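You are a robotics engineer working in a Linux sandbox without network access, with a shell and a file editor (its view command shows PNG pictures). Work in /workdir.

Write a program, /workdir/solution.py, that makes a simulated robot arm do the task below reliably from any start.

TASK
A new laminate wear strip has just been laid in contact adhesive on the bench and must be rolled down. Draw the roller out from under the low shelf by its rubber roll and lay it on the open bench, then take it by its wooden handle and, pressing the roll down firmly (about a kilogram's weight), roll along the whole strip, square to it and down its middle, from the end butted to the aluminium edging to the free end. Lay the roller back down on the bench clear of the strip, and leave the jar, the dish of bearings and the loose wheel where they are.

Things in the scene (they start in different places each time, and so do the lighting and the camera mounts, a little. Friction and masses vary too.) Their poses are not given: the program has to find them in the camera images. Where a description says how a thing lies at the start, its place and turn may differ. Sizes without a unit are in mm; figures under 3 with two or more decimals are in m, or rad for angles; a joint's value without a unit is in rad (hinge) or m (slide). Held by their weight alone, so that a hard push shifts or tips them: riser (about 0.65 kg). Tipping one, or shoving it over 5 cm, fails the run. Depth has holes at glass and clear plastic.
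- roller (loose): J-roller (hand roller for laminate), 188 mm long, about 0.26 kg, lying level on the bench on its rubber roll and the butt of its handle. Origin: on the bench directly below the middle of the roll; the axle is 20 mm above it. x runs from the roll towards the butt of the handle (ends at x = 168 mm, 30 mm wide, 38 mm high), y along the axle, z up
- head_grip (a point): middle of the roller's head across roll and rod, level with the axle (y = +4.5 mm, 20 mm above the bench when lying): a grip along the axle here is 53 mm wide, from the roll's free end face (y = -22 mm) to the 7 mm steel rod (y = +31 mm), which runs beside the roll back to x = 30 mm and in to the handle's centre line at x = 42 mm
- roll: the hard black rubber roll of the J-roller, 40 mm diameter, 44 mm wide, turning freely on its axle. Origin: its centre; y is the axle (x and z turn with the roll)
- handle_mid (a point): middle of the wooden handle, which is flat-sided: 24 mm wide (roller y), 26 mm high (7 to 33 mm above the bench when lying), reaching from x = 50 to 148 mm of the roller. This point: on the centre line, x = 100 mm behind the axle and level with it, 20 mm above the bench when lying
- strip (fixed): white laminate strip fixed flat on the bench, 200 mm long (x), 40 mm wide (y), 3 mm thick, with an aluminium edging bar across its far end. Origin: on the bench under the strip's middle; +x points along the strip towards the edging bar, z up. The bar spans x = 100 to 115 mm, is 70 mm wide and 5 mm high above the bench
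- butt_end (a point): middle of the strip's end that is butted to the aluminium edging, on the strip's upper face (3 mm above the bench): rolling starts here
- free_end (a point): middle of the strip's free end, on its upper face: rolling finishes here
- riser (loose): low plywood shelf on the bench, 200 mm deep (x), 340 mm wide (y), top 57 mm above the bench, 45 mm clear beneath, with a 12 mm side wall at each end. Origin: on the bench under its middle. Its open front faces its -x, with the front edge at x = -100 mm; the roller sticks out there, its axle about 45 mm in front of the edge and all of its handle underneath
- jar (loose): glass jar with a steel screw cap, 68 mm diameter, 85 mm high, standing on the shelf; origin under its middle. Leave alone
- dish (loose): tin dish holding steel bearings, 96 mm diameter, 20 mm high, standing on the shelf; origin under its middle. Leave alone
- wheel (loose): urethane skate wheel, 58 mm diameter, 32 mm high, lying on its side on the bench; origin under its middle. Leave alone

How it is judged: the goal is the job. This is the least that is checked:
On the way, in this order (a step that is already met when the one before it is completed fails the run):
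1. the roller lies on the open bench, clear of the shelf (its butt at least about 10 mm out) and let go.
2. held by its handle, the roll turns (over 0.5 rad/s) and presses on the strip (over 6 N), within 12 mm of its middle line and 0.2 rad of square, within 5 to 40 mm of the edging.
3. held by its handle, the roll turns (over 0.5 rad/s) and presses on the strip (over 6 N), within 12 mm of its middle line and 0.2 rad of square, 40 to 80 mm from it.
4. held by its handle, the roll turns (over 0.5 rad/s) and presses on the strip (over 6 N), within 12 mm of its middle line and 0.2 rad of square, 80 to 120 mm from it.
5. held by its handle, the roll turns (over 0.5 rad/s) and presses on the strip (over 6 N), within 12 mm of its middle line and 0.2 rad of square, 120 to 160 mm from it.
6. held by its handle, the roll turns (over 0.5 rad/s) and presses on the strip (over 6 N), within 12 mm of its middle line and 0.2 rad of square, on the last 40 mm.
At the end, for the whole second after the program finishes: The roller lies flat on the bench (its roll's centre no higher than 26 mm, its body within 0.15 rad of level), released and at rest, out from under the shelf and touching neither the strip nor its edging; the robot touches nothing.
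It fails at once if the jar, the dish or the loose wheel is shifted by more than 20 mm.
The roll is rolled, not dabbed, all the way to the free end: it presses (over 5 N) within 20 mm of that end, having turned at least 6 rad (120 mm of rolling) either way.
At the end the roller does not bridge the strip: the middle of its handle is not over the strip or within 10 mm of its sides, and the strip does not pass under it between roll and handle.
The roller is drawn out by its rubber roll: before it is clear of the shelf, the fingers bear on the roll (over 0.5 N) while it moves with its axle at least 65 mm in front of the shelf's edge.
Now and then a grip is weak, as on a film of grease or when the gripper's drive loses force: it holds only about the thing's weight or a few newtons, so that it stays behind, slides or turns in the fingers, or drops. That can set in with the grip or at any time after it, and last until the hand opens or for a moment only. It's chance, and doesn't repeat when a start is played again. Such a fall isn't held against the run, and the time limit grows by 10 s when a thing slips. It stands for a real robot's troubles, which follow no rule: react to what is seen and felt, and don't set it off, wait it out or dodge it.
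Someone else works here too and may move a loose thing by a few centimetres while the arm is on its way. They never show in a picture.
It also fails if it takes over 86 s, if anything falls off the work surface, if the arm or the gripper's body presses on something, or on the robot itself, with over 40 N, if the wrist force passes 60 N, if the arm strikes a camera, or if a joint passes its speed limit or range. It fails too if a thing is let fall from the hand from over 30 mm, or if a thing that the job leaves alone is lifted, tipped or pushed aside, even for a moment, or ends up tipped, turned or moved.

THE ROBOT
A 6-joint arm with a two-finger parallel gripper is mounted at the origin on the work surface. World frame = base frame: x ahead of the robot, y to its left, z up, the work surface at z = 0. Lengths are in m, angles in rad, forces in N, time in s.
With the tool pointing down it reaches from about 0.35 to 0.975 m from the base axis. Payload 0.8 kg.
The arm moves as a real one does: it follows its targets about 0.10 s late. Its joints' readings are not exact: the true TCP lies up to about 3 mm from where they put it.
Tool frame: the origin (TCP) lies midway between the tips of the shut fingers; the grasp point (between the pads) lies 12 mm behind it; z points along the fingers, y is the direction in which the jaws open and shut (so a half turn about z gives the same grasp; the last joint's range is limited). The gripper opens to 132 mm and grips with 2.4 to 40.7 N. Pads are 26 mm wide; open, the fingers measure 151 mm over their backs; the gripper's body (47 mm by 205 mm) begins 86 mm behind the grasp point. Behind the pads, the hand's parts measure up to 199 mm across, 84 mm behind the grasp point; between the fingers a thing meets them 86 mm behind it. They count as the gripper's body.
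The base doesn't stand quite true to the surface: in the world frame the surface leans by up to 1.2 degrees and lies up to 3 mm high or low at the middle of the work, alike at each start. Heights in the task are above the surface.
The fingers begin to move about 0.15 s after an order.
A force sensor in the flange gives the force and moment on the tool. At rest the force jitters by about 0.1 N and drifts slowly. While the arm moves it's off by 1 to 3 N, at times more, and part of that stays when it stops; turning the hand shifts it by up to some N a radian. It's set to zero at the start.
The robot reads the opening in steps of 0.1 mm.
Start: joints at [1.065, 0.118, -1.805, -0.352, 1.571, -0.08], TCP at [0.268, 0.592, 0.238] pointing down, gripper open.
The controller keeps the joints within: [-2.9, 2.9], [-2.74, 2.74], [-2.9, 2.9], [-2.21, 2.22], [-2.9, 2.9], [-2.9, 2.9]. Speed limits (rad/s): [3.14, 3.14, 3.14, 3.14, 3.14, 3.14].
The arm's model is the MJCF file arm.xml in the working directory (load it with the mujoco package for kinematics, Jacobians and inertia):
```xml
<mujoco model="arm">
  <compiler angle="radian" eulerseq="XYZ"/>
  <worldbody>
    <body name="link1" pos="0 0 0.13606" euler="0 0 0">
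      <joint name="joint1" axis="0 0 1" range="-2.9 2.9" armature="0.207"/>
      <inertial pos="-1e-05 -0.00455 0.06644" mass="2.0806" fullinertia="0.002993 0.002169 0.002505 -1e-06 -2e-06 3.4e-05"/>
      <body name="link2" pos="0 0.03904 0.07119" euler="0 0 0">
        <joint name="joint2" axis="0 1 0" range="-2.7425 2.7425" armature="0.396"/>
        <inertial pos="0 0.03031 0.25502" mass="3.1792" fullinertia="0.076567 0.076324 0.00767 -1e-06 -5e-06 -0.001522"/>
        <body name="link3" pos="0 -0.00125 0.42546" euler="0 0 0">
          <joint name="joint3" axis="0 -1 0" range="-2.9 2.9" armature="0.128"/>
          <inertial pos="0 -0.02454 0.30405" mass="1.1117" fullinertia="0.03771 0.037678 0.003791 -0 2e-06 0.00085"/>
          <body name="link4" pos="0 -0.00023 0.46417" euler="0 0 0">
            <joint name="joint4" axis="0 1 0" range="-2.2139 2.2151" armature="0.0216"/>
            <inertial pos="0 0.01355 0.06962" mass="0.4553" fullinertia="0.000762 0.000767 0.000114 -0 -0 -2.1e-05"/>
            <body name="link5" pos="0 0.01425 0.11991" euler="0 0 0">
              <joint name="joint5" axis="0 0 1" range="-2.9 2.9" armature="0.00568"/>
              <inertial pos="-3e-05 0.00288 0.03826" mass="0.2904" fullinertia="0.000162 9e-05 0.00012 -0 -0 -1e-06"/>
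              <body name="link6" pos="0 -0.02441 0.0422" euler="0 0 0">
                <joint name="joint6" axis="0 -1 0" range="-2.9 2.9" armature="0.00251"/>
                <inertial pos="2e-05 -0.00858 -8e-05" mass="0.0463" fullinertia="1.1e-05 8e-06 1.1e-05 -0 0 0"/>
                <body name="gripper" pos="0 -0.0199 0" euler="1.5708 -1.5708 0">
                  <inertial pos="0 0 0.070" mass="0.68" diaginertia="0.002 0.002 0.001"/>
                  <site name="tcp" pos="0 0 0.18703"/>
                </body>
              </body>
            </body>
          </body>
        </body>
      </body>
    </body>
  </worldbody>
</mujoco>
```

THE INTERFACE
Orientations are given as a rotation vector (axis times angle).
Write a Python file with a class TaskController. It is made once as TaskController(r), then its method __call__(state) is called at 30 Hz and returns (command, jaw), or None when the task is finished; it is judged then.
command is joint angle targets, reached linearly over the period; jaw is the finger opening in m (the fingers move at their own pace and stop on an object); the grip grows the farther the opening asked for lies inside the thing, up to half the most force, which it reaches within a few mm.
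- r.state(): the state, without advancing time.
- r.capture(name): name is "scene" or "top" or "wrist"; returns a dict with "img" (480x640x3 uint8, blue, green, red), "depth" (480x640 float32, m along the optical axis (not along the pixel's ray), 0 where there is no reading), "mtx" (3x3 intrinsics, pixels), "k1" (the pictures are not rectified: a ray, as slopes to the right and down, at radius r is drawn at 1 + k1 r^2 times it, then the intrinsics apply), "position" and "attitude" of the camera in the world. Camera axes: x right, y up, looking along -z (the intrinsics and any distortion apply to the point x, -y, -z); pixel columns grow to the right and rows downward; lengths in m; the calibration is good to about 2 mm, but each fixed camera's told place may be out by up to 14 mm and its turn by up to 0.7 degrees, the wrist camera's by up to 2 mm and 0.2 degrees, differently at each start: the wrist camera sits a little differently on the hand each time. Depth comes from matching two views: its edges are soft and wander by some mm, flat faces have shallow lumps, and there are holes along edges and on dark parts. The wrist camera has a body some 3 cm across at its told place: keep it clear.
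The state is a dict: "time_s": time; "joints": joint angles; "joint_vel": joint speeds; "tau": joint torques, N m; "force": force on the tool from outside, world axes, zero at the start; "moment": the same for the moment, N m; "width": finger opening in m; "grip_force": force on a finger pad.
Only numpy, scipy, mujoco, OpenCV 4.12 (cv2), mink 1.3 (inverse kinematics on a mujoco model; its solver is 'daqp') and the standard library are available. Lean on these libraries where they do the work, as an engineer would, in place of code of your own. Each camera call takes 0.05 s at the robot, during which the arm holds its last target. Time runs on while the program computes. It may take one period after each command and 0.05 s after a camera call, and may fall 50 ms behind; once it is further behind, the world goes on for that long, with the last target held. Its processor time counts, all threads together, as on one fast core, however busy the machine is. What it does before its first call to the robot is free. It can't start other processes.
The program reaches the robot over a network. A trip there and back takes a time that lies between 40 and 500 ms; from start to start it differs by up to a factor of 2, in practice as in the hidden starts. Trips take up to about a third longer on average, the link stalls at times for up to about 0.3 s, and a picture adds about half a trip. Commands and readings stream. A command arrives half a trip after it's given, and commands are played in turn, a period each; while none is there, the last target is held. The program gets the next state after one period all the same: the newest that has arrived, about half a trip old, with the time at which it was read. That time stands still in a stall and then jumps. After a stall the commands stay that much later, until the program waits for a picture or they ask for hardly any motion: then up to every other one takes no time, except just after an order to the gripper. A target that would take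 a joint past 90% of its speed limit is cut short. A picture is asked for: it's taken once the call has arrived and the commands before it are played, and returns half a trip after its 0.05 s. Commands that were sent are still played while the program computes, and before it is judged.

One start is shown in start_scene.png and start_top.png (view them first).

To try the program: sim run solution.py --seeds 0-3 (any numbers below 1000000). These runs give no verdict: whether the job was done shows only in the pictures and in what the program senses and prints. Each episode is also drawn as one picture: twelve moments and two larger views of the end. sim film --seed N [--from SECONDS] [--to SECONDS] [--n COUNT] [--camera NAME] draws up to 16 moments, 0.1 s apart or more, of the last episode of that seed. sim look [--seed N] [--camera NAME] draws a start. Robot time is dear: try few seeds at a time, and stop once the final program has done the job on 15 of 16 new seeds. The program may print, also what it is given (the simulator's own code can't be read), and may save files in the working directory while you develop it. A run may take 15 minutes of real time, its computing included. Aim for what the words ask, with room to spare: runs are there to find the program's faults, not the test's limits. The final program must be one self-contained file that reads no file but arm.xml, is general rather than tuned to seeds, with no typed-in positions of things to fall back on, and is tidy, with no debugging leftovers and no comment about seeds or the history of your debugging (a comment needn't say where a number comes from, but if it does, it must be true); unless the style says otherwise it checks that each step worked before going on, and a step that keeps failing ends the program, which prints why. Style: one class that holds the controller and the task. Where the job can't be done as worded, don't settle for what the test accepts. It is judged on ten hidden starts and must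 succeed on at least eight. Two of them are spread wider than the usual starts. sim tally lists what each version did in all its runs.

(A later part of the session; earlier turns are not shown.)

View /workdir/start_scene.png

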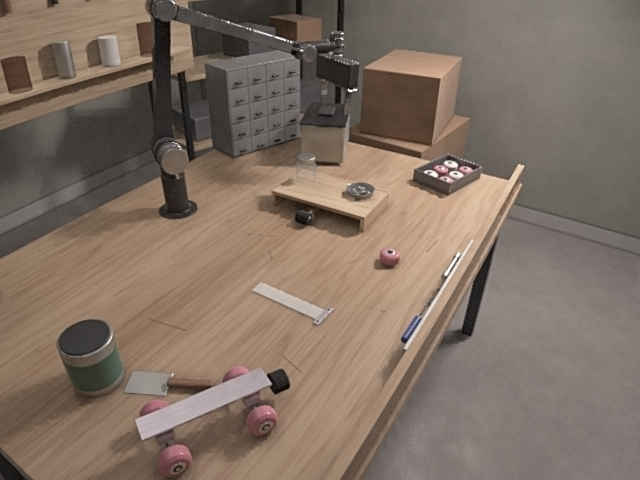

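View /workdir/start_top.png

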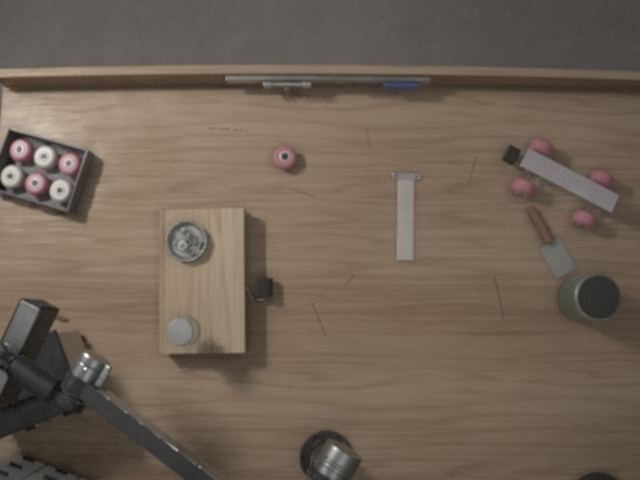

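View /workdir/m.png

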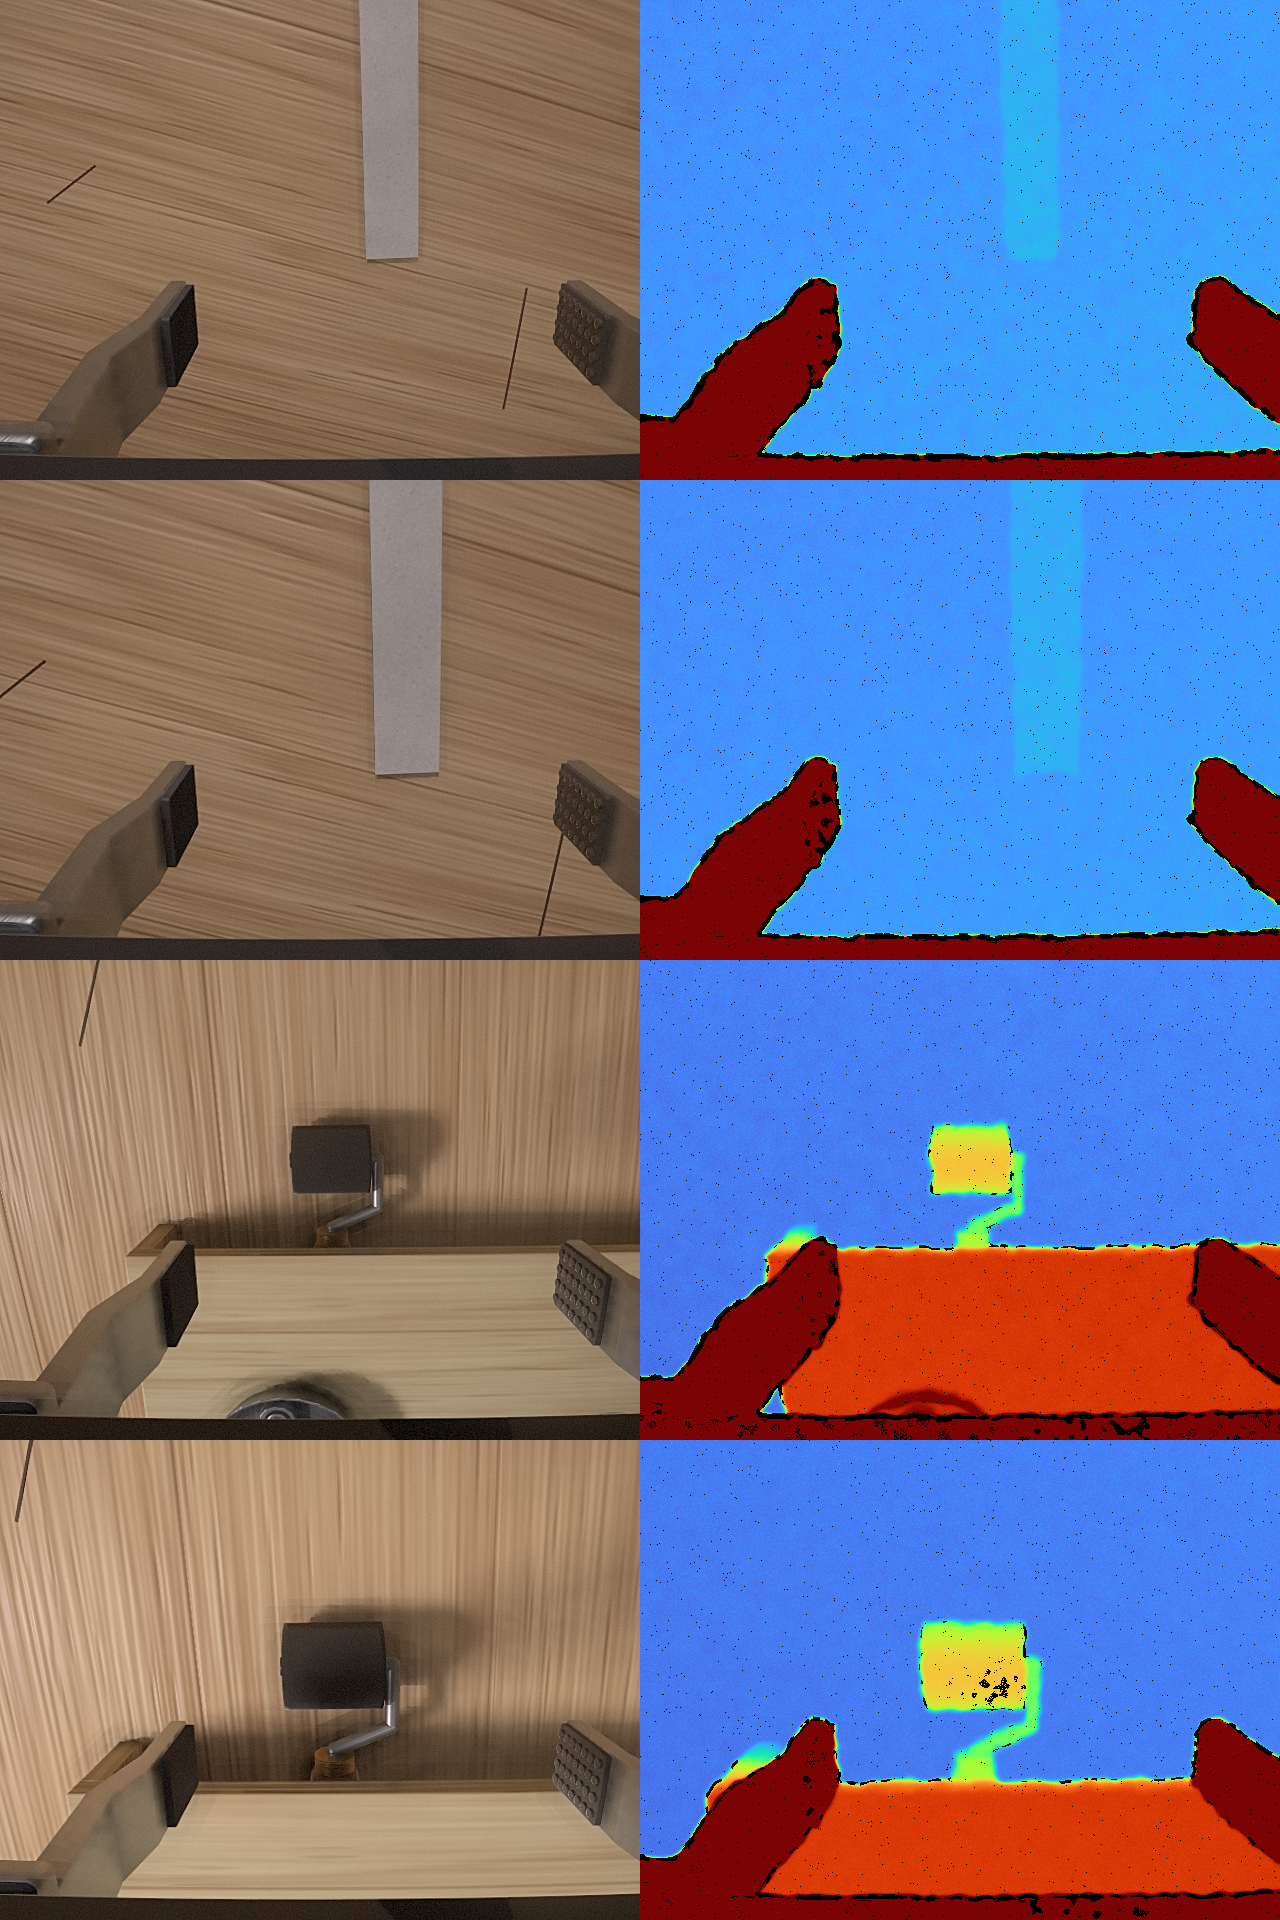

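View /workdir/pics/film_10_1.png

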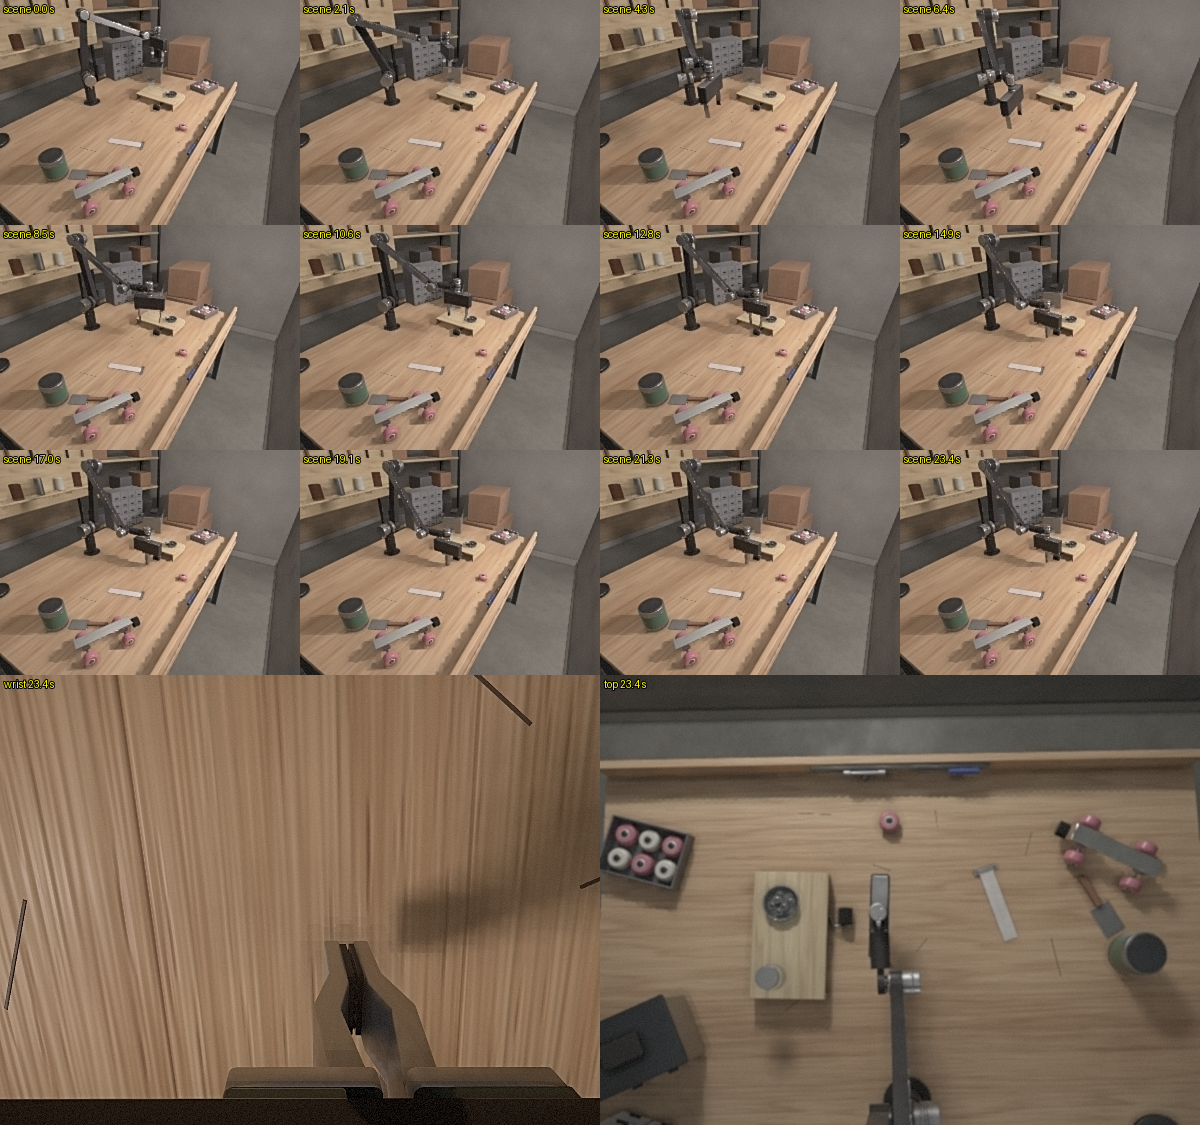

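```bash
cd /workdir; cat > solution.py <<'E'
"""Draw a J-roller out from under a shelf, roll a laminate strip down with it, and lay it aside.

The top camera gives the rough layout and the wrist camera the poses that the hand acts on.
Points are in bench coordinates unless said otherwise: world x and y, and height above the bench.
The hand's yaw is the heading of its camera side; a positive tilt swings the fingertips that way.
Steps that take time are generators, which yield once per control period.
"""
from collections import deque
from types import SimpleNamespace

import cv2
import mink
import mujoco
import numpy as np
from scipy import ndimage
from scipy.optimize import least_squares
from scipy.spatial.transform import Rotation


class TaskController:
    DT = 1 / 30
    UP = np.array([0.0, 0.0, 1.0])

    # Robot
    GRASP = np.array([0.0, 0.0, -0.012])    # grasp point in the tool frame
    FULL_OPEN = 0.132
    JOINT_SPEED = 2.3
    TURN_SPEED = 1.5
    YAW_RANGE = 2.7                         # either side of pointing away from the base

    # Things. The roller's frame is centred in the roll, with x towards the butt.
    ROLL_RADIUS = 0.020
    ROLLER_LENGTH = 0.168                   # from the axle to the end of the butt
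    HEAD_GRIP = np.array([0.0, 0.0045, 0.0])
    HEAD_WIDTH = 0.053
    HANDLE_WIDTH = 0.024
    STRIP_LENGTH = 0.200
    STRIP_HEIGHT = 0.003
    SHELF_HEIGHT = 0.057

    # Technique. A steep handle keeps the pressing force from twisting it between the pads.
    HANDLE_GRIP = np.array([0.080, 0.0, 0.0])
    GRIP_TILT = np.radians(35)
    ROLL_PITCH = np.radians(65)
    BUTT_OUT = 0.045                        # how far the butt is drawn past the shelf's edge
    START_GAP = 0.012                       # axle to edging; the roll meets the edging at 9 mm
    PRESS = 10.0
    PRESS_MIN = 6.5
    PRESS_GAIN = 0.0003                     # m/s of descent per newton missing
    ROLL_SPEED = 0.035
    TRIES = 4

    # Height map
    CELL = 0.005
    MAP_ORIGIN = np.array([0.0, -0.8])
    MAP_SHAPE = (240, 320)

    class Setback(Exception):
        """A step did not work and may be tried again."""

    class Failure(Exception):
        """The job cannot go on."""

    def __init__(self, r):
        model = mujoco.MjModel.from_xml_path("arm.xml")
        self.arm = mink.Configuration(model)
        self.tcp_task = mink.FrameTask("tcp", "site", position_cost=1.0, orientation_cost=0.3)
        self.joint_limits = [mink.ConfigurationLimit(model)]

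        self.r = r
        self.state = r.state()
        self.forces = deque([self.state["force"]], maxlen=8)
        self.fresh = True                   # whether the state is newer than the last one
        self.q = np.array(self.state["joints"])
        self.jaw = self.FULL_OPEN
        self.tcp, axes = self._fk(self.q)   # commanded TCP, world frame
        self.angles = np.array([np.arctan2(axes[1, 0], axes[0, 0]), 0.0, 0.0, 0.0])

        self.rays = {}
        self.plane = np.zeros(3)            # bench in the world: z = plane @ (x, y, 1)
        self.lean = np.zeros(2)
        self.heights = np.zeros(self.MAP_SHAPE)
        self.shelf = self.strip = self.roller = self.held = None
        self.job = self._run()

    def __call__(self, state):
        self.fresh = state["time_s"] > self.state["time_s"]
        self.state = state
        if self.fresh:
            self.forces.append(state["force"])
        try:
            next(self.job)
        except StopIteration:
            return None
        return self.q.copy(), self.jaw

    def _say(self, text):
        print(f"[{self.state['time_s']:5.1f} s] {text}")

    # ------------------------------------------------------------------ the task

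    def _run(self):
        try:
            yield from self._retry("find the shelf, roll and strip", self._survey)
            yield from self._retry("measure the strip", self._measure_strip)
            yield from self._retry("draw the roller out", self._draw_out)
            yield from self._retry("roll the strip down", self._roll_down)
            yield from self._retry("lay the roller aside", self._lay_aside)
            self._say("done: the strip is rolled and the roller lies clear of it")
        except self.Failure as failure:
            self._say(f"giving up: {failure}")

    def _retry(self, what, step):
        for _ in range(self.TRIES):
            try:
                yield from step()
                return
            except self.Setback as setback:
                self._say(f"trying to {what}: {setback}")
                yield from self._free_hand()
        raise self.Failure(f"could not {what} in {self.TRIES} tries")

    def _survey(self):
        """Get the rough layout from the top camera."""
        yield
        view = self._look("top")
        self.strip = self._find_strip(view)
        self.shelf, roll = self._find_shelf_and_roll(view)
        self.roller = self._lying(np.r_[roll, self.ROLL_RADIUS], self._heading(self.shelf.out))
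        self._map(view)
        self.heights[(np.linalg.norm(self._cells() - roll, axis=-1) < 0.05) & (self.heights < 0.05)] = 0

    def _measure_strip(self):
        """Measure the strip from close by, and shift the rough layout to agree with it."""
        rough = self.strip
        yield from self._move(self._point() + 0.025 * self.UP)
        yield from self._move(np.r_[rough.middle + 0.02 * rough.along, 0.22],
                              self._heading(rough.along), 0.0, speed=0.6)
        yield from self._settle()
        view = self._look("wrist")
        self.strip = self._find_strip(view)
        self.lean = self.plane[:2]
        shift = self.strip.middle - rough.middle
        self.shelf.front += shift
        self.roller.at[:2] += shift
        self.heights = ndimage.shift(self.heights, shift / self.CELL, order=0)
        self._map(view)

    def _draw_out(self):
        """Take the roller by its head, draw it clear of the shelf and let it go."""
        yield from self._view_roller(0.0, 0.14)
        if self._butt_out() < self.BUTT_OUT / 2:
            yield from self._take(self._head_grip, 0.0, self.HEAD_WIDTH)
            travel = self._plan_draw()
            start = self._point()
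            yield from self._move(start + 0.002 * self.UP)
            pushed = self._force_guard(15.0)
            lost = yield from self._move(start + np.r_[travel, 0.002], speed=0.13,
                                         stop=lambda: pushed() or not self._holds(self.HEAD_WIDTH))
            self.roller.at[:2] += (self._point() - start)[:2] * (0.5 if lost else 1.0)
            yield from self._move(np.r_[self._point()[:2], start[2]])
            yield from self._open(self.HEAD_WIDTH + 0.025)
            if lost:
                raise self.Setback("the roller slipped or caught")
            yield from self._view_roller(self.HANDLE_GRIP[0], 0.14)
            if self._butt_out() < self.BUTT_OUT / 2:
                raise self.Setback("the butt is not clear of the shelf")
        self._say(f"roller drawn out, butt {self._butt_out() * 1e3:.0f} mm clear")

    def _roll_down(self):
        """Take the roller by its handle and roll the strip from the edging to the free end."""
        yield from self._pick_up()
        start = self.strip.middle + (self.STRIP_LENGTH / 2 - self.START_GAP) * self.strip.along
        yaw = self._heading(self.strip.along)
        yield from self._carry(start, yaw)
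        yield from self._settle()
        self._check_hold()
        if abs(self.held.tilt - self.GRIP_TILT) > 0.2 or not 0.065 < self.held.reach < 0.115:
            raise self.Setback("the handle has shifted in the fingers")
        self.plane = self.strip.plane
        hover = self.STRIP_HEIGHT + self.ROLL_RADIUS + 0.006
        yield from self._move(np.r_[start, hover], yaw, self.held.tilt - self.ROLL_PITCH, self.held.at)
        yield from self._settle(0.3)
        yield from self._press_along(np.r_[start, hover])

    def _lay_aside(self):
        """Lay the roller down clear of the strip and check how it lies."""
        if self.held is None and self._strip_gap(self.roller) < 0.03:
            yield from self._pick_up()
        yield from self._free_hand()
        yield from self._view_roller(self.HANDLE_GRIP[0], 0.16)
        gap = self._strip_gap(self.roller)
        if gap < 0.03:
            raise self.Setback("it lies too near the strip")
        self._say(f"roller laid down {gap * 1e3:.0f} mm from the strip")

    # ------------------------------------------------------------------ handling the roller

    def _view_roller(self, along, height):
        """Find the lying roller from above the point that is `along` behind its axle."""
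        if self._point()[2] < 0.07:
            yield from self._move(np.r_[self._point()[:2], 0.07])
        for view_height in (height, 0.30):
            over = self._on(self.roller, [along, 0.0, 0.0])[:2]
            self.jaw = self.FULL_OPEN
            yield from self._move(np.r_[over, view_height], self.roller.yaw, 0.0, speed=0.5)
            yield from self._settle()
            if self._find_roller(self._look("wrist")):
                return
        raise self.Setback("no roller is seen lying flat")

    def _head_grip(self):
        """The grip across roll and rod, brought forward if the shelf is too near for the fingers."""
        gap = (self.roller.at[:2] - self.shelf.front) @ self.shelf.out
        return self._on(self.roller, self.HEAD_GRIP - [np.clip(0.022 - gap, 0.0, 0.012), 0.0, 0.0])

    def _handle_grip(self):
        return self._on(self.roller, self.HANDLE_GRIP) + 0.002 * self.UP

    def _take(self, grip, tilt, width):
        """Hover over a grip until the roller is seen to be where expected, then go down and grip."""
        for _ in range(self.TRIES):
            aim = grip()
            self.jaw = self._opening(aim, width)
            yield from self._move(np.r_[aim[:2], 0.072], self.roller.yaw, tilt)
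            yield from self._settle()
            if not self._find_roller(self._look("wrist")):
                raise self.Setback("the roller is not where it was seen")
            if np.linalg.norm((grip() - aim)[:2]) < 0.008:
                break
        else:
            raise self.Setback("the roller does not lie still")
        aim = grip()
        blocked = yield from self._move(aim, self.roller.yaw, tilt, speed=0.06, stop=self._force_guard(7.0))
        if blocked:
            yield from self._move(np.r_[aim[:2], 0.072])
            raise self.Setback("the fingers met something on the way down")
        yield from self._settle()
        self.jaw = 0.0
        yield from self._wait(1.5, lambda: self.state["grip_force"] > 10 or self.state["width"] < width / 2)
        yield from self._wait(0.2)
        if not self._holds(width):
            found = self.state["width"]
            yield from self._open(max(found, width) + 0.025)
            raise self.Setback(f"the fingers closed to {found * 1e3:.0f} mm, not {width * 1e3:.0f} mm")

    def _pick_up(self):
        """Grip the handle, lift the roller just off the bench and stand it up to its rolling pitch."""
        if not self.roller.seen:
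            yield from self._view_roller(self.HANDLE_GRIP[0], 0.14)
        yield from self._take(self._handle_grip, self.GRIP_TILT, self.HANDLE_WIDTH)
        self.roller.seen = False
        self.held = self._gripped(self.GRIP_TILT, self.HANDLE_GRIP[0], 0.002, self.roller.side)
        lifted = self._point(self.held.at) + 0.014 * self.UP
        yield from self._shift_roll(lifted)
        yield from self._shift_roll(lifted, tilt=self.GRIP_TILT - self.ROLL_PITCH)

    def _shift_roll(self, to, yaw=None, tilt=None, speed=0.25):
        """Move the held roller so that its roll's centre goes straight to a point."""
        if (yield from self._move(to, yaw, tilt, self.held.at, speed,
                                  stop=lambda: not self._holds(self.HANDLE_WIDTH))):
            self._lose_roller()

    def _carry(self, to, yaw):
        """Carry the roll to above a place, no higher than what lies on the way demands."""
        start = self._point(self.held.at)
        path = np.linspace(start[:2], to, 30)
        in_way = self._sample(ndimage.maximum_filter(self.heights, 19), path).max()
        height = self.ROLL_RADIUS + 0.015 + (in_way if in_way > 0.017 else 0.0)
        if height > start[2] + 0.005:
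            yield from self._shift_roll(np.r_[start[:2], height])
        yield from self._shift_roll(np.r_[to, height], yaw)

    def _lose_roller(self):
        """Note where the roller left the fingers, so that it is looked for there."""
        at = np.r_[self._point(self.held.at)[:2], self.ROLL_RADIUS]
        self.roller, self.held = self._lying(at, self.angles[0]), None
        raise self.Setback("the roller has left the fingers")

    def _press_along(self, hover):
        """Press the roll on the strip under force control and roll it to the free end.

        Where the force is lost, it presses again and rolls back to make up the missed stretch.
        """
        length = self.STRIP_LENGTH - self.START_GAP
        way = np.r_[-self.strip.along, 0.0]
        tare = self._force(8)[2]
        done = speed = depth = goal = 0.0
        pressing, touch_depth, readings = False, None, []
        deadline = self.state["time_s"] + 20.0
        trouble = None
        while not (pressing and goal == length and done > length - 0.0005):
            force = self._force(4)[2] - tare
            if self.fresh:
                depth += np.clip(self.PRESS_GAIN * (self.PRESS - force), -0.01, 0.005) * self.DT
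                if force < 1.5 and touch_depth is None:
                    depth += 0.002 * self.DT
            if touch_depth is None and force > self.PRESS_MIN:
                touch_depth = depth
            if pressing and force < self.PRESS_MIN:
                self._say(f"force lost {done * 1e3:.0f} mm along; pressing again")
                pressing, goal = False, min(goal, max(0.0, done - 0.025))
            elif not pressing and force > self.PRESS - 1.0:
                pressing = True
            if pressing and done < goal + 0.0005:
                goal = length
            if pressing and speed > 0:
                readings.append(force)

            braking = np.sqrt(0.2 * abs(goal - done))
            wanted = np.sign(goal - done) * min(self.ROLL_SPEED, braking) if pressing else 0.0
            speed += np.clip(wanted - speed, -0.15 * self.DT, 0.15 * self.DT)
            done = np.clip(done + speed * self.DT, 0.0, length)
            yield from self._step(self._world(hover + done * way - depth * self.UP), self.angles, self.held.at)

            if not self._holds(self.HANDLE_WIDTH):
                self._lose_roller()
            if depth > (0.014 if touch_depth is None else touch_depth + 0.005):
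                trouble = "the handle gives way in the fingers"
            elif self.state["time_s"] > deadline:
                trouble = "the force does not hold steady"
            if trouble:
                break
        if not trouble:
            yield from self._wait(0.4)
            self._say(f"rolled to the free end at {np.mean(readings):.1f} N "
                      f"({min(readings):.1f} to {max(readings):.1f})")
        yield from self._move(self._point() + (0.008 + depth) * self.UP, speed=0.06)
        if trouble:
            raise self.Setback(trouble)

    def _free_hand(self):
        """If the roller is in the hand, lay it on a free piece of bench; then open the fingers."""
        try:
            if self.held is not None:
                yield from self._settle()
                self._check_hold()
                yield from self._put_down()
        except self.Setback as setback:
            self._say(f"laying the roller down: {setback}")
        if self.jaw == 0.0:
            yield from self._open(self.HANDLE_WIDTH + 0.035)

    def _put_down(self):
        """Carry the roller to a free place, bring it level and lower it until the bench bears it."""
        place = self._plan_place()
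        yield from self._carry(place.at[:2], place.yaw)
        tilt = np.clip(self.held.tilt, -0.3, 0.8)
        level = abs(tilt - self.held.tilt) < 0.05
        yield from self._shift_roll(place.at + 0.012 * self.UP, tilt=tilt)
        yield from self._settle()
        over = self._point()
        down = np.r_[over[:2], max(self.ROLL_RADIUS + self.held.rise - 0.003, 0.018)]
        # A roller that the tilt cannot bring level is turned in the fingers by the bench.
        if (yield from self._move(down, speed=0.018 if level else 0.04,
                                  stop=self._force_guard(3.0 if level else 20.0))):
            yield from self._move(self._point(measured=True))
        self.roller, self.held = place, None

    # ------------------------------------------------------------------ planning

    def _butt_out(self):
        """How far the roller's butt lies in front of the shelf."""
        corners = [self._on(self.roller, [self.ROLLER_LENGTH, y, 0.0])[:2] for y in (-0.015, 0.015)]
        return ((corners - self.shelf.front) @ self.shelf.out).min()

    def _spine(self, roller):
        """Points along the roller's centre line, from the roll to the butt."""
        return np.linspace(roller.at, self._on(roller, [self.ROLLER_LENGTH, 0.0, 0.0]), 12)[:, :2]

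    def _strip_gap(self, roller):
        """The gap between the roller and a box round the strip and its edging."""
        offsets = self._spine(roller) - self.strip.middle
        along = abs(offsets @ self.strip.along - 0.0075) - 0.1075
        across = abs(offsets @ self._left(self.strip.along)) - 0.035
        return np.hypot(np.maximum(along, 0), np.maximum(across, 0)).min() - 0.03

    def _clearance(self, with_shelf):
        """Map of the distance to the nearest thing that stands on the bench."""
        taken = self.heights > 0.017
        if not with_shelf:
            taken &= (self._cells() - self.shelf.front) @ self.shelf.out > 0.02
        return ndimage.distance_transform_edt(~taken) * self.CELL

    def _opening(self, aim, width):
        """The widest opening round a grip that keeps the backs of the fingers off other things."""
        clearance = self._clearance(with_shelf=False)
        axle = self.roller.axes[:2, 1]
        for spare in (0.065, 0.05, 0.035):
            backs = aim[:2] + np.outer([-1, 1], axle) * ((width + spare) / 2 + 0.015)
            if self._sample(clearance, backs).min() > 0.025:
                return width + spare
        return width + 0.02

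    def _plan_draw(self):
        """The straightest pull that frees the butt and passes other things and the shelf's walls."""
        clearance = self._clearance(with_shelf=False)
        depth = self.BUTT_OUT - self._butt_out()
        spine = self._spine(self.roller)

        def rate(turn):
            way = self._direction(self.roller.yaw + turn)
            travel = way * depth / max(way @ self.shelf.out, 0.5)
            room = self._sample(clearance, np.linspace(spine[0], spine[0] + travel, 20)).min() - 0.05
            aside = abs((spine[-1] + travel - self.shelf.front) @ self._left(self.shelf.out))
            end = self._lying(self.roller.at + np.r_[travel, 0.0], self.roller.yaw)
            return min(room, 0.15 - aside, self._strip_gap(end) + 0.02, 0.03) - 0.01 * abs(turn), travel

        return max(map(rate, np.linspace(-0.5, 0.5, 11)), key=lambda rated: rated[0])[1]

    def _plan_place(self):
        """The nearest place beside the strip, within easy reach, with room for roller and hand."""
        clearance = self._clearance(with_shelf=True)
        here = self._point(self.held.at)[:2]
        yaw = self._heading(self.strip.along)

        def rate(place):
            spine = self._spine(place)
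            room = min(self._sample(clearance, spine).min() - 0.05, self._strip_gap(place), 0.06)
            reach = np.linalg.norm(spine[0])
            return room - max(0.52 - reach, reach - 0.80, 0.0) - 0.05 * np.linalg.norm(spine[0] - here)

        spots = [self.strip.middle + along * self.strip.along + side * across * self._left(self.strip.along)
                 for along in np.arange(-0.1, 0.21, 0.025)
                 for across in np.arange(0.105, 0.21, 0.025) for side in (-1, 1)]
        return max((self._lying(np.r_[spot, self.ROLL_RADIUS], yaw) for spot in spots), key=rate)

    # ------------------------------------------------------------------ seeing

    def _look(self, camera, refit=True):
        """Take a picture and give each pixel its place in bench coordinates."""
        shot = self.r.capture(camera)
        depth = shot["depth"]
        if camera not in self.rays:
            pixels = np.indices(depth.shape, np.float32)[::-1].reshape(2, -1).T
            slopes = cv2.undistortPoints(pixels[:, None], shot["mtx"], np.array([shot["k1"], 0, 0, 0]))
            slopes = slopes.reshape(*depth.shape, 2)
            self.rays[camera] = np.dstack([slopes[..., 0], -slopes[..., 1], -np.ones_like(depth)])
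        rays = self.rays[camera] @ Rotation.from_rotvec(shot["attitude"]).as_matrix().T
        eye = np.asarray(shot["position"])
        world = eye + rays * depth[..., None]
        tcp, axes = self._fk(self.r.state()["joints"])
        in_tool = (world - tcp) @ axes
        hand = (depth > 0) & (abs(in_tool[..., 0]) < 0.028) & (in_tool[..., 2] < 0.004)
        valid = (depth > 0) & (cv2.dilate(hand.astype(np.uint8), np.ones((9, 9))) == 0)
        if refit:
            self.plane = self._fit_bench(world[::6, ::6][valid[::6, ::6]])
        points = self._bench(world)
        return SimpleNamespace(image=cv2.GaussianBlur(shot["img"], (0, 0), 1.0).astype(np.float32),
                               points=points, in_tool=in_tool, valid=valid, rays=rays, eye=eye,
                               height=np.where(valid, points[..., 2], np.nan))

    def _fit_bench(self, points):
        points = points[abs(points[:, 2]) < 0.035]
        if len(points) < 200:
            raise self.Setback("the bench is not in view")
        terms = np.c_[points[:, :2], np.ones(len(points))]
        error = points[:, 2] - np.median(points[:, 2])
        for _ in range(4):
            near = abs(error) < 3.5 * np.median(abs(error))
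            plane = np.linalg.lstsq(terms[near], points[near, 2], rcond=None)[0]
            error = points[:, 2] - terms @ plane
        return plane

    def _map(self, view):
        """Overwrite the height map wherever the view shows it."""
        points = view.points[::2, ::2][view.valid[::2, ::2]]
        cells = np.round((points[:, :2] - self.MAP_ORIGIN) / self.CELL).astype(int)
        inside = ((cells >= 0) & (cells < self.MAP_SHAPE)).all(axis=1)
        seen = np.full(self.MAP_SHAPE, -np.inf)
        np.maximum.at(seen, tuple(cells[inside].T), points[inside, 2])
        self.heights = np.where(np.isfinite(seen), seen, self.heights)

    def _cells(self):
        return np.indices(self.MAP_SHAPE).transpose(1, 2, 0) * self.CELL + self.MAP_ORIGIN

    def _sample(self, grid, points):
        return ndimage.map_coordinates(grid, ((points - self.MAP_ORIGIN) / self.CELL).T, order=0, mode="nearest")

    @staticmethod
    def _blobs(mask, least):
        count, labels, stats, _ = cv2.connectedComponentsWithStats(mask.astype(np.uint8))
        return [labels == i for i in range(1, count) if stats[i, cv2.CC_STAT_AREA] >= least]

    def _box(self, points):
        """Centre, long direction, length and width of the smallest rectangle round some points."""
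        centre, (length, width), degrees = cv2.minAreaRect(points[:, :2].astype(np.float32))
        if length < width:
            length, width, degrees = width, length, degrees + 90
        return np.array(centre), self._direction(np.radians(degrees)), length, width

    def _find_strip(self, view):
        """Find the strip as a flat colourless bar on the wood, wider at its edging."""
        warmth = (view.image[..., 2] - view.image[..., 0]) / (view.image.mean(axis=-1) + 1)
        wood = np.median(warmth[abs(view.height) < 0.006])
        normal = np.r_[-self.plane[:2], 1.0]
        found = []
        for share in (0.6, 0.45, 0.75):
            pale = (warmth < share * wood) & ~(abs(view.height) > 0.018)
            for blob in self._blobs(cv2.morphologyEx(pale.astype(np.uint8), cv2.MORPH_OPEN, np.ones((3, 3))), 600):
                rays = view.rays[blob]
                scale = (self.plane[2] + self.STRIP_HEIGHT - view.eye @ normal) / (rays @ normal)
                points = (view.eye + rays * scale[:, None])[:, :2]
                centre, along, length, _ = self._box(points)
                if not 0.19 < length < 0.24 or view.valid[blob].mean() < 0.7:
                    continue
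                for _ in range(2):
                    body = points[abs((points - centre) @ along) < 0.08]
                    line = cv2.fitLine(body.astype(np.float32), cv2.DIST_L2, 0, 1e-5, 1e-5).ravel()
                    along = line[:2].astype(float)
                    centre = line[2:] + along * ((centre - line[2:]) @ along)
                x, y = (points - centre) @ along, (points - centre) @ self._left(along)
                ends = np.ptp(y[x < -0.08]), np.ptp(y[x > 0.08])
                if ends[0] > ends[1]:
                    along, x = -along, -x
                misfit = abs(np.ptp(y[abs(x) < 0.08]) - 0.04) + abs(np.ptp(x) - 0.215) / 2
                if misfit < 0.02 and max(ends) > min(ends) + 0.008:
                    middle = centre + along * (np.percentile(x, 0.2) + self.STRIP_LENGTH / 2)
                    found.append((misfit, SimpleNamespace(middle=middle, along=along, plane=self.plane)))
            if found:
                return min(found, key=lambda item: item[0])[1]
        raise self.Setback("the strip is not seen")

    def _dark(self, view):
        """Pixels that are much darker than the bench and about as high as the top of the roll."""
        brightness = view.image.mean(axis=-1)
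        bench = np.median(brightness[abs(view.height) < 0.006])
        return (brightness < 0.62 * bench) & (view.height > 0.02) & (view.height < 0.048)

    def _find_shelf_and_roll(self, view):
        """Find the shelf by its height and size, and the dark roll in front of one long side."""
        raised = ((view.height > 0.042) & (view.height < 0.09)).astype(np.uint8)
        raised = cv2.morphologyEx(raised, cv2.MORPH_CLOSE, np.ones((3, 3)))
        raised = cv2.morphologyEx(raised, cv2.MORPH_OPEN, np.ones((21, 21)))
        boxes = [self._box(view.points[blob & view.valid]) for blob in self._blobs(raised, 3000)]
        boxes = [box for box in boxes if abs(box[2] - 0.34) < 0.07 and abs(box[3] - 0.2) < 0.07]
        if not boxes:
            raise self.Setback("the shelf is not seen")
        centre, along, _, _ = min(boxes, key=lambda box: abs(box[2] - 0.34) + abs(box[3] - 0.2))
        offsets = view.points[..., :2] - centre
        ahead = offsets @ self._left(along)
        near = (abs(offsets @ along) < 0.15) & (abs(ahead) > 0.115) & (abs(ahead) < 0.22)
        rolls = self._blobs(self._dark(view) & near, 40)
        if not rolls:
            raise self.Setback("the roll is not seen at the shelf")
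        roll = min(rolls, key=lambda blob: view.image[blob].mean() / np.sqrt(blob.sum()))
        out = self._left(along) * np.sign(ahead[roll].mean())
        return SimpleNamespace(front=centre + 0.1 * out, out=out), view.points[roll][:, :2].mean(axis=0)

    def _find_roller(self, view):
        """Fit the roller's shape to what lies on the bench; update the shelf's edge and the map."""
        high = cv2.dilate((view.height > 0.05).astype(np.uint8), np.ones((15, 15))) > 0
        low = (view.height > 0.012) & ~high
        fits = []
        for blob in self._blobs(self._dark(view) & (view.height > 0.03) & low, 250):
            centre = np.r_[view.points[blob][:, :2].mean(axis=0), self.ROLL_RADIUS]
            if np.linalg.norm(centre - self.roller.at) > 0.3:
                continue
            near = low & (np.linalg.norm(view.points - centre, axis=-1) < 0.185)
            points = self._thin(view.points[near])
            guesses = [(yaw, side) for yaw in np.radians(np.arange(0, 360, 10)) for side in (1, -1)]
            yaw, side = max(guesses, key=lambda guess: self._support(self._lying(centre, *guess), points, 0.006))
            fits.append(self._fit(lambda v: self._lying(v[:3], v[3], side), np.r_[centre, yaw], points))
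        fits = [(roller, points) for roller, points in fits if self._is_roller(roller, points)]
        if not fits:
            return False
        self.roller = max(fits, key=lambda fit: len(fit[1]))[0]
        self.roller.seen = True

        top = view.points[abs(view.height - self.SHELF_HEIGHT) < 0.004][:, :2] - self.shelf.front
        aside = (self.roller.at[:2] - self.shelf.front) @ self._left(self.shelf.out)
        ahead = top[abs(top @ self._left(self.shelf.out) - aside) < 0.05] @ self.shelf.out
        if (abs(ahead) < 0.06).sum() > 1000:
            self.shelf.front += self.shelf.out * np.percentile(ahead[abs(ahead) < 0.06], 99.5)

        self._map(view)
        cells = np.c_[self._cells().reshape(-1, 2), np.full(self.heights.size, self.roller.at[2])]
        own = self._distance(self.roller, cells).reshape(self.MAP_SHAPE) < 0.018
        self.heights[own & (self.heights < 0.05)] = 0
        return True

    def _check_hold(self):
        """Measure where the roller sits in the hand."""
        if not self._holds(self.HANDLE_WIDTH):
            self._lose_roller()
        view = self._look("wrist", refit=False)
        near = (view.height > 0.01) & (abs(view.in_tool[..., 1]) < 0.035)
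        points = self._thin(view.in_tool[near & (np.linalg.norm(view.in_tool, axis=-1) < 0.18)])
        side = self.held.side
        guesses = [(tilt, reach, 0.0) for tilt in np.arange(-0.4, 2.0, 0.1) for reach in np.arange(0.05, 0.16, 0.01)]
        guess = max(guesses, key=lambda v: self._support(self._gripped(*v, side), points, 0.006))
        held, points = self._fit(lambda v: self._gripped(*v, side), guess, points)
        if not self._is_roller(held, points):
            raise self.Setback("the roll is not seen in the hand")
        self.held = held

    @staticmethod
    def _thin(points):
        """One point for each 3 mm cube."""
        cubes = np.floor(points / 0.003).astype(np.int64) @ [1, 1 << 12, 1 << 24]
        return points[np.unique(cubes, return_index=True)[1]]

    def _fit(self, pose_of, guess, points):
        """Refine a roller pose against points; return it with the points that lie on it."""
        points = points[abs(self._distance(pose_of(guess), points)) < 0.015]
        if len(points) < 30:
            return pose_of(guess), points[:0]
        best = least_squares(lambda v: self._distance(pose_of(v), points), guess,
                             loss="cauchy", f_scale=0.0015, x_scale="jac", max_nfev=30).x
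        return pose_of(best), points[abs(self._distance(pose_of(best), points)) < 0.0025]

    def _support(self, roller, points, tolerance):
        return np.maximum(1 - abs(self._distance(roller, points[::4])) / tolerance, 0).sum()

    def _is_roller(self, roller, points):
        """Whether enough of the fitted points lie on the roll, and some on the rod or handle."""
        along = (points - roller.at) @ roller.axes[:, 0]
        return (along < 0.021).sum() > 150 and (along > 0.021).sum() > 5

    def _distance(self, roller, points):
        """Signed distance from points to the roller's surface."""
        local = (points - roller.at) @ roller.axes
        x, y, z = local.T

        def solid(*excess):
            return np.linalg.norm(np.maximum(excess, 0), axis=0) + np.minimum(np.max(excess, axis=0), 0)

        def rod(start, end):
            start, span = np.r_[start, 0.0], np.r_[np.subtract(end, start), 0.0]
            share = np.clip((local - start) @ span / (span @ span), 0, 1)
            return np.linalg.norm(local - start - share[:, None] * span, axis=1) - 0.0035

        return np.min([solid(np.hypot(x, z) - self.ROLL_RADIUS, abs(y) - 0.022),
                       rod((0.0, 0.0275), (0.03, 0.0275)), rod((0.03, 0.0275), (0.042, 0.0)),
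                       solid(abs(x - 0.099) - 0.049, abs(y) - 0.012, abs(z) - 0.013),
                       solid(abs(x - 0.158) - 0.010, abs(y) - 0.015, abs(z) - 0.018)], axis=0)

    # ------------------------------------------------------------------ geometry

    def _lying(self, at, yaw, side=1):
        """A roller lying on the bench with its roll ahead along `yaw`; side -1 is upside down."""
        back = np.r_[-self._direction(yaw), 0.0]
        axes = np.column_stack([back, side * np.r_[self._left(back[:2]), 0.0], side * self.UP])
        return SimpleNamespace(at=np.array(at), axes=axes, yaw=yaw, side=side, seen=False)

    def _gripped(self, tilt, reach, rise, side):
        """A roller in the tool frame that is level when the hand is tilted by `tilt`.

        The grasp point lies `reach` behind its axle and `rise` above its centre line.
        """
        back = np.array([-np.cos(tilt), 0.0, -np.sin(tilt)])
        up = np.array([np.sin(tilt), 0.0, -np.cos(tilt)])
        axes = np.column_stack([back, [0.0, side, 0.0], side * up])
        return SimpleNamespace(at=self.GRASP - reach * back - rise * up, axes=axes,
                               tilt=tilt, reach=reach, rise=rise, side=side)

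    @staticmethod
    def _on(roller, point):
        return roller.at + roller.axes @ point

    @staticmethod
    def _direction(yaw):
        return np.array([np.cos(yaw), np.sin(yaw)])

    @staticmethod
    def _heading(direction):
        return np.arctan2(direction[1], direction[0])

    @staticmethod
    def _left(direction):
        return np.array([-direction[1], direction[0]])

    def _world(self, point):
        return point + self.UP * (point[:2] @ self.plane[:2] + self.plane[2])

    def _bench(self, world):
        return world - self.UP * (world[..., :2] @ self.plane[:2] + self.plane[2])[..., None]

    @staticmethod
    def _axes(angles):
        """The tool's axes for a yaw, a tilt and the bench's slopes along x and y."""
        yaw, tilt, slope_x, slope_y = angles
        return Rotation.from_euler("XY", [slope_y, -slope_x]).as_matrix() @ \
            Rotation.from_euler("ZYX", [yaw, -tilt, np.pi]).as_matrix()

    # ------------------------------------------------------------------ moving and feeling

    def _fk(self, q):
        self.arm.update(q)
        pose = self.arm.get_transform_frame_to_world("tcp", "site")
        return pose.translation(), pose.rotation().as_matrix()

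    def _ik(self, tcp, axes):
        self.arm.update(self.q)
        self.tcp_task.set_target(mink.SE3.from_rotation_and_translation(mink.SO3.from_matrix(axes), tcp))
        for _ in range(8):
            self.arm.integrate_inplace(mink.solve_ik(self.arm, [self.tcp_task], 1.0, "daqp", damping=1e-6,
                                                     limits=self.joint_limits), 1.0)
            error = np.abs(self.tcp_task.compute_error(self.arm)).max()
            if error < 1e-5:
                break
        if error > 0.005:
            raise self.Failure("the arm cannot reach where it has to go")
        return self.arm.q.copy()

    def _point(self, anchor=GRASP, measured=False):
        """Where a point fixed in the tool frame is commanded, or measured, to be."""
        tcp, axes = self._fk(self.state["joints"]) if measured else (self.tcp, self._axes(self.angles))
        return self._bench(tcp + axes @ anchor)

    def _step(self, world, angles, anchor):
        """Command the next pose on a path, taking more than a period if a joint would be too fast."""
        axes = self._axes(angles)
        self.tcp, self.angles = world - axes @ anchor, angles
        goal = self._ik(self.tcp, axes)
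        periods = int(np.abs(goal - self.q).max() / (self.JOINT_SPEED * self.DT)) + 1
        for self.q in np.linspace(self.q, goal, periods + 1)[1:]:
            yield

    def _move(self, to, yaw=None, tilt=None, anchor=GRASP, speed=0.25, stop=None):
        """Move a point of the tool straight to `to`. Return True if `stop` cut the move short."""
        if yaw is None:
            yaw = self.angles[0]
        else:
            outward = self._heading(to)
            yaw = outward + np.clip((yaw - outward + np.pi) % (2 * np.pi) - np.pi, -self.YAW_RANGE, self.YAW_RANGE)
        start = np.r_[self._world(self._point(anchor)), self.angles]
        change = np.r_[self._world(to), yaw, self.angles[1] if tilt is None else tilt, self.lean] - start
        distance, turn = np.linalg.norm(change[:3]), np.linalg.norm(change[3:])
        duration = max(np.pi / 2 * max(distance / speed, turn / self.TURN_SPEED),
                       2.4 * np.sqrt(distance), 1.2 * np.sqrt(turn), 0.15)
        for phase in np.linspace(0, np.pi, int(duration / self.DT) + 2)[1:]:
            if stop and stop():
                return True
            pose = start + change * (1 - np.cos(phase)) / 2
            yield from self._step(pose[:3], pose[3:], anchor)
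        return False

    def _wait(self, seconds, until=None):
        for _ in range(round(seconds / self.DT)):
            if until and until():
                return
            yield

    def _settle(self, extra=0.0):
        """Wait for the arm to arrive and come to rest."""
        yield from self._wait(1.2, lambda: np.abs(self.state["joint_vel"]).max() < 0.03
                              and np.linalg.norm(self._point(measured=True) - self._point()) < 0.002)
        yield from self._wait(extra)

    def _open(self, opening):
        self.jaw = opening
        yield from self._wait(1.5, lambda: self.state["width"] > opening - 0.004)

    def _holds(self, width):
        return abs(self.state["width"] - width) < 0.005

    def _force(self, count):
        return np.mean(list(self.forces)[-count:], axis=0)

    def _force_guard(self, limit):
        """A test for the force having changed by more than `limit` from now."""
        tare = self._force(4)
        return lambda: np.linalg.norm(self._force(2) - tare) > limit
E
cat > devtail.py <<'E'

import pickle, traceback
_Base=TaskController
class _R:
    def __init__(s,r,o): s.r=r; s.o=o
    def state(s): return s.r.state()
    def capture(s,n):
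        c=s.r.capture(n); st=s.r.state(); s.o.pics.append(dict(c,name=n,q=st['joints'],t=st['time_s'])); return c
class TaskController(_Base):
    def __init__(s,r):
        s.pics=[];s.log=[];s.tag=''
        super().__init__(_R(r,s))
    def __call__(s,st):
        try: o=super().__call__(st)
        except Exception: print(traceback.format_exc()); o=None
        g=s.job;names=[]
        while g is not None and getattr(g,'gi_frame',None): names.append(g.gi_code.co_name); g=g.gi_yieldfrom
        s.log.append(dict(st,q=s.q.copy(),jaw=s.jaw,tag='/'.join(names[2:]),plane=s.plane,held=None if s.held is None else s.held.at))
        if o is None:
            n='data/run_%d.pkl'%int(s.pics[0]['position'][0]*1e7%1e5);print(n);pickle.dump((s.log,s.pics),open(n,'wb'))
        return o
    def _find_roller(s,v):
        k=super()._find_roller(v);r=s.roller
        s._say(f'  roller {k} {r.at.round(4)} yaw {np.degrees(r.yaw):.1f} side {r.side} gap {(r.at[:2]-s.shelf.front)@s.shelf.out:.4f} out {np.degrees(s._heading(s.shelf.out)):.1f}');return k
    def _is_roller(s,r,p):
        a=(p-r.at)@r.axes[:,0];s.last=((a<.021).sum(),(a>.021).sum());print('           pts',*s.last);return super()._is_roller(r,p)
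    def _check_hold(s):
        super()._check_hold();h=s.held;s._say(f'  held tilt {np.degrees(h.tilt):.1f} reach {h.reach:.4f} rise {h.rise:.4f} at {h.at.round(4)}')
    def _find_strip(s,v):
        k=super()._find_strip(v);s._say(f'  strip {k.middle.round(4)} {np.degrees(s._heading(k.along)):.1f} {k.plane.round(4)}');return k
E
cat solution.py devtail.py > dev.py; sim run dev.py --seeds 1
```

```text
seed 1: stopped at 86.00 s: out of time (86.0 s, 1.63 s of it while the program computed)
  peaks (forces smoothed over 0.04 s; joint_speed as a share of its limit): {'wrist_N': 10.75, 'joint_speed': 0.68}
  printed:
    [  0.0 s]   strip [ 0.5143 -0.2462] 17.9 [-0.0076  0.0036 -0.0087]
    [  3.2 s]   strip [ 0.5274 -0.2654] 18.1 [-0.004  -0.0054  0.0061]
               pts 717 169
    [  6.0 s]   roller True [0.5062 0.1623 0.0194] yaw 267.9 side 1 gap 0.0449 out -93.3
               pts 707 235
    [  7.3 s]   roller True [0.506  0.162  0.0193] yaw 268.0 side 1 gap 0.0440 out -93.3
               pts 719 1131
               pts 151 464
    [ 14.6 s]   roller True [ 0.5027 -0.0073  0.0193] yaw 268.8 side 1 gap 0.2133 out -93.3
    [ 14.6 s] roller drawn out, butt 45 mm clear
               pts 711 752
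               pts 182 369
    [ 16.4 s]   roller True [ 0.5023 -0.0071  0.0197] yaw 268.9 side 1 gap 0.2131 out -93.3
               pts 781 126
    [ 23.1 s]   held tilt 32.6 reach 0.0800 rise 0.0059 at [0.0642 0.     0.0361]
    [ 28.2 s] force lost 30 mm along; pressing again
    [ 30.9 s] trying to roll the strip down: the handle gives way in the fingers
               pts 736 141
    [ 31.1 s]   held tilt 23.2 reach 0.0801 rise 0.0064 at [0.0711 0.     0.0255]
               pts 759 1101
    [ 38.4 s]   roller True [ 0.6607 -0.0299  0.0194] yaw 18.2 side 1 gap 0.2268 out -93.3
               pts 724 800
               pts 109 387
    [ 40.4 s]   roller True [ 0.6603 -0.03    0.0195] yaw 18.4 side 1 gap 0.2270 out -93.3
               pts 757 121
    [ 47.7 s]   held tilt 32.6 reach 0.0797 rise 0.0054 at [0.0642 0.     0.0355]
    [ 53.6 s] force lost 34 mm along; pressing again
    [ 56.1 s] trying to roll the strip down: the handle gives way in the fingers
               pts 740 136
    [ 56.3 s]   held tilt 22.9 reach 0.0795 rise 0.0066 at [0.0707 0.     0.025 ]
               pts 776 1099
    [ 64.1 s]   roller True [ 0.6768 -0.0775  0.0194] yaw 18.1 side 1 gap 0.2734 out -93.3
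               pts 725 794
               pts 119 382
    [ 66.0 s]   roller True [ 0.6764 -0.0779  0.0196] yaw 18.2 side 1 gap 0.2738 out -93.3
               pts 764 135
    [ 71.9 s]   held tilt 32.4 reach 0.0801 rise 0.0056 at [0.0646 0.     0.0356]
    [ 78.0 s] force lost 29 mm along; pressing again
    [ 80.7 s] trying to roll the strip down: the handle gives way in the fingers
               pts 770 150
    [ 81.1 s]   held tilt 24.3 reach 0.0795 rise 0.0047 at [0.0705 0.     0.025 ]
seed 1 drawn, picture: /workdir/pics/film_11_1.png
1 run
```

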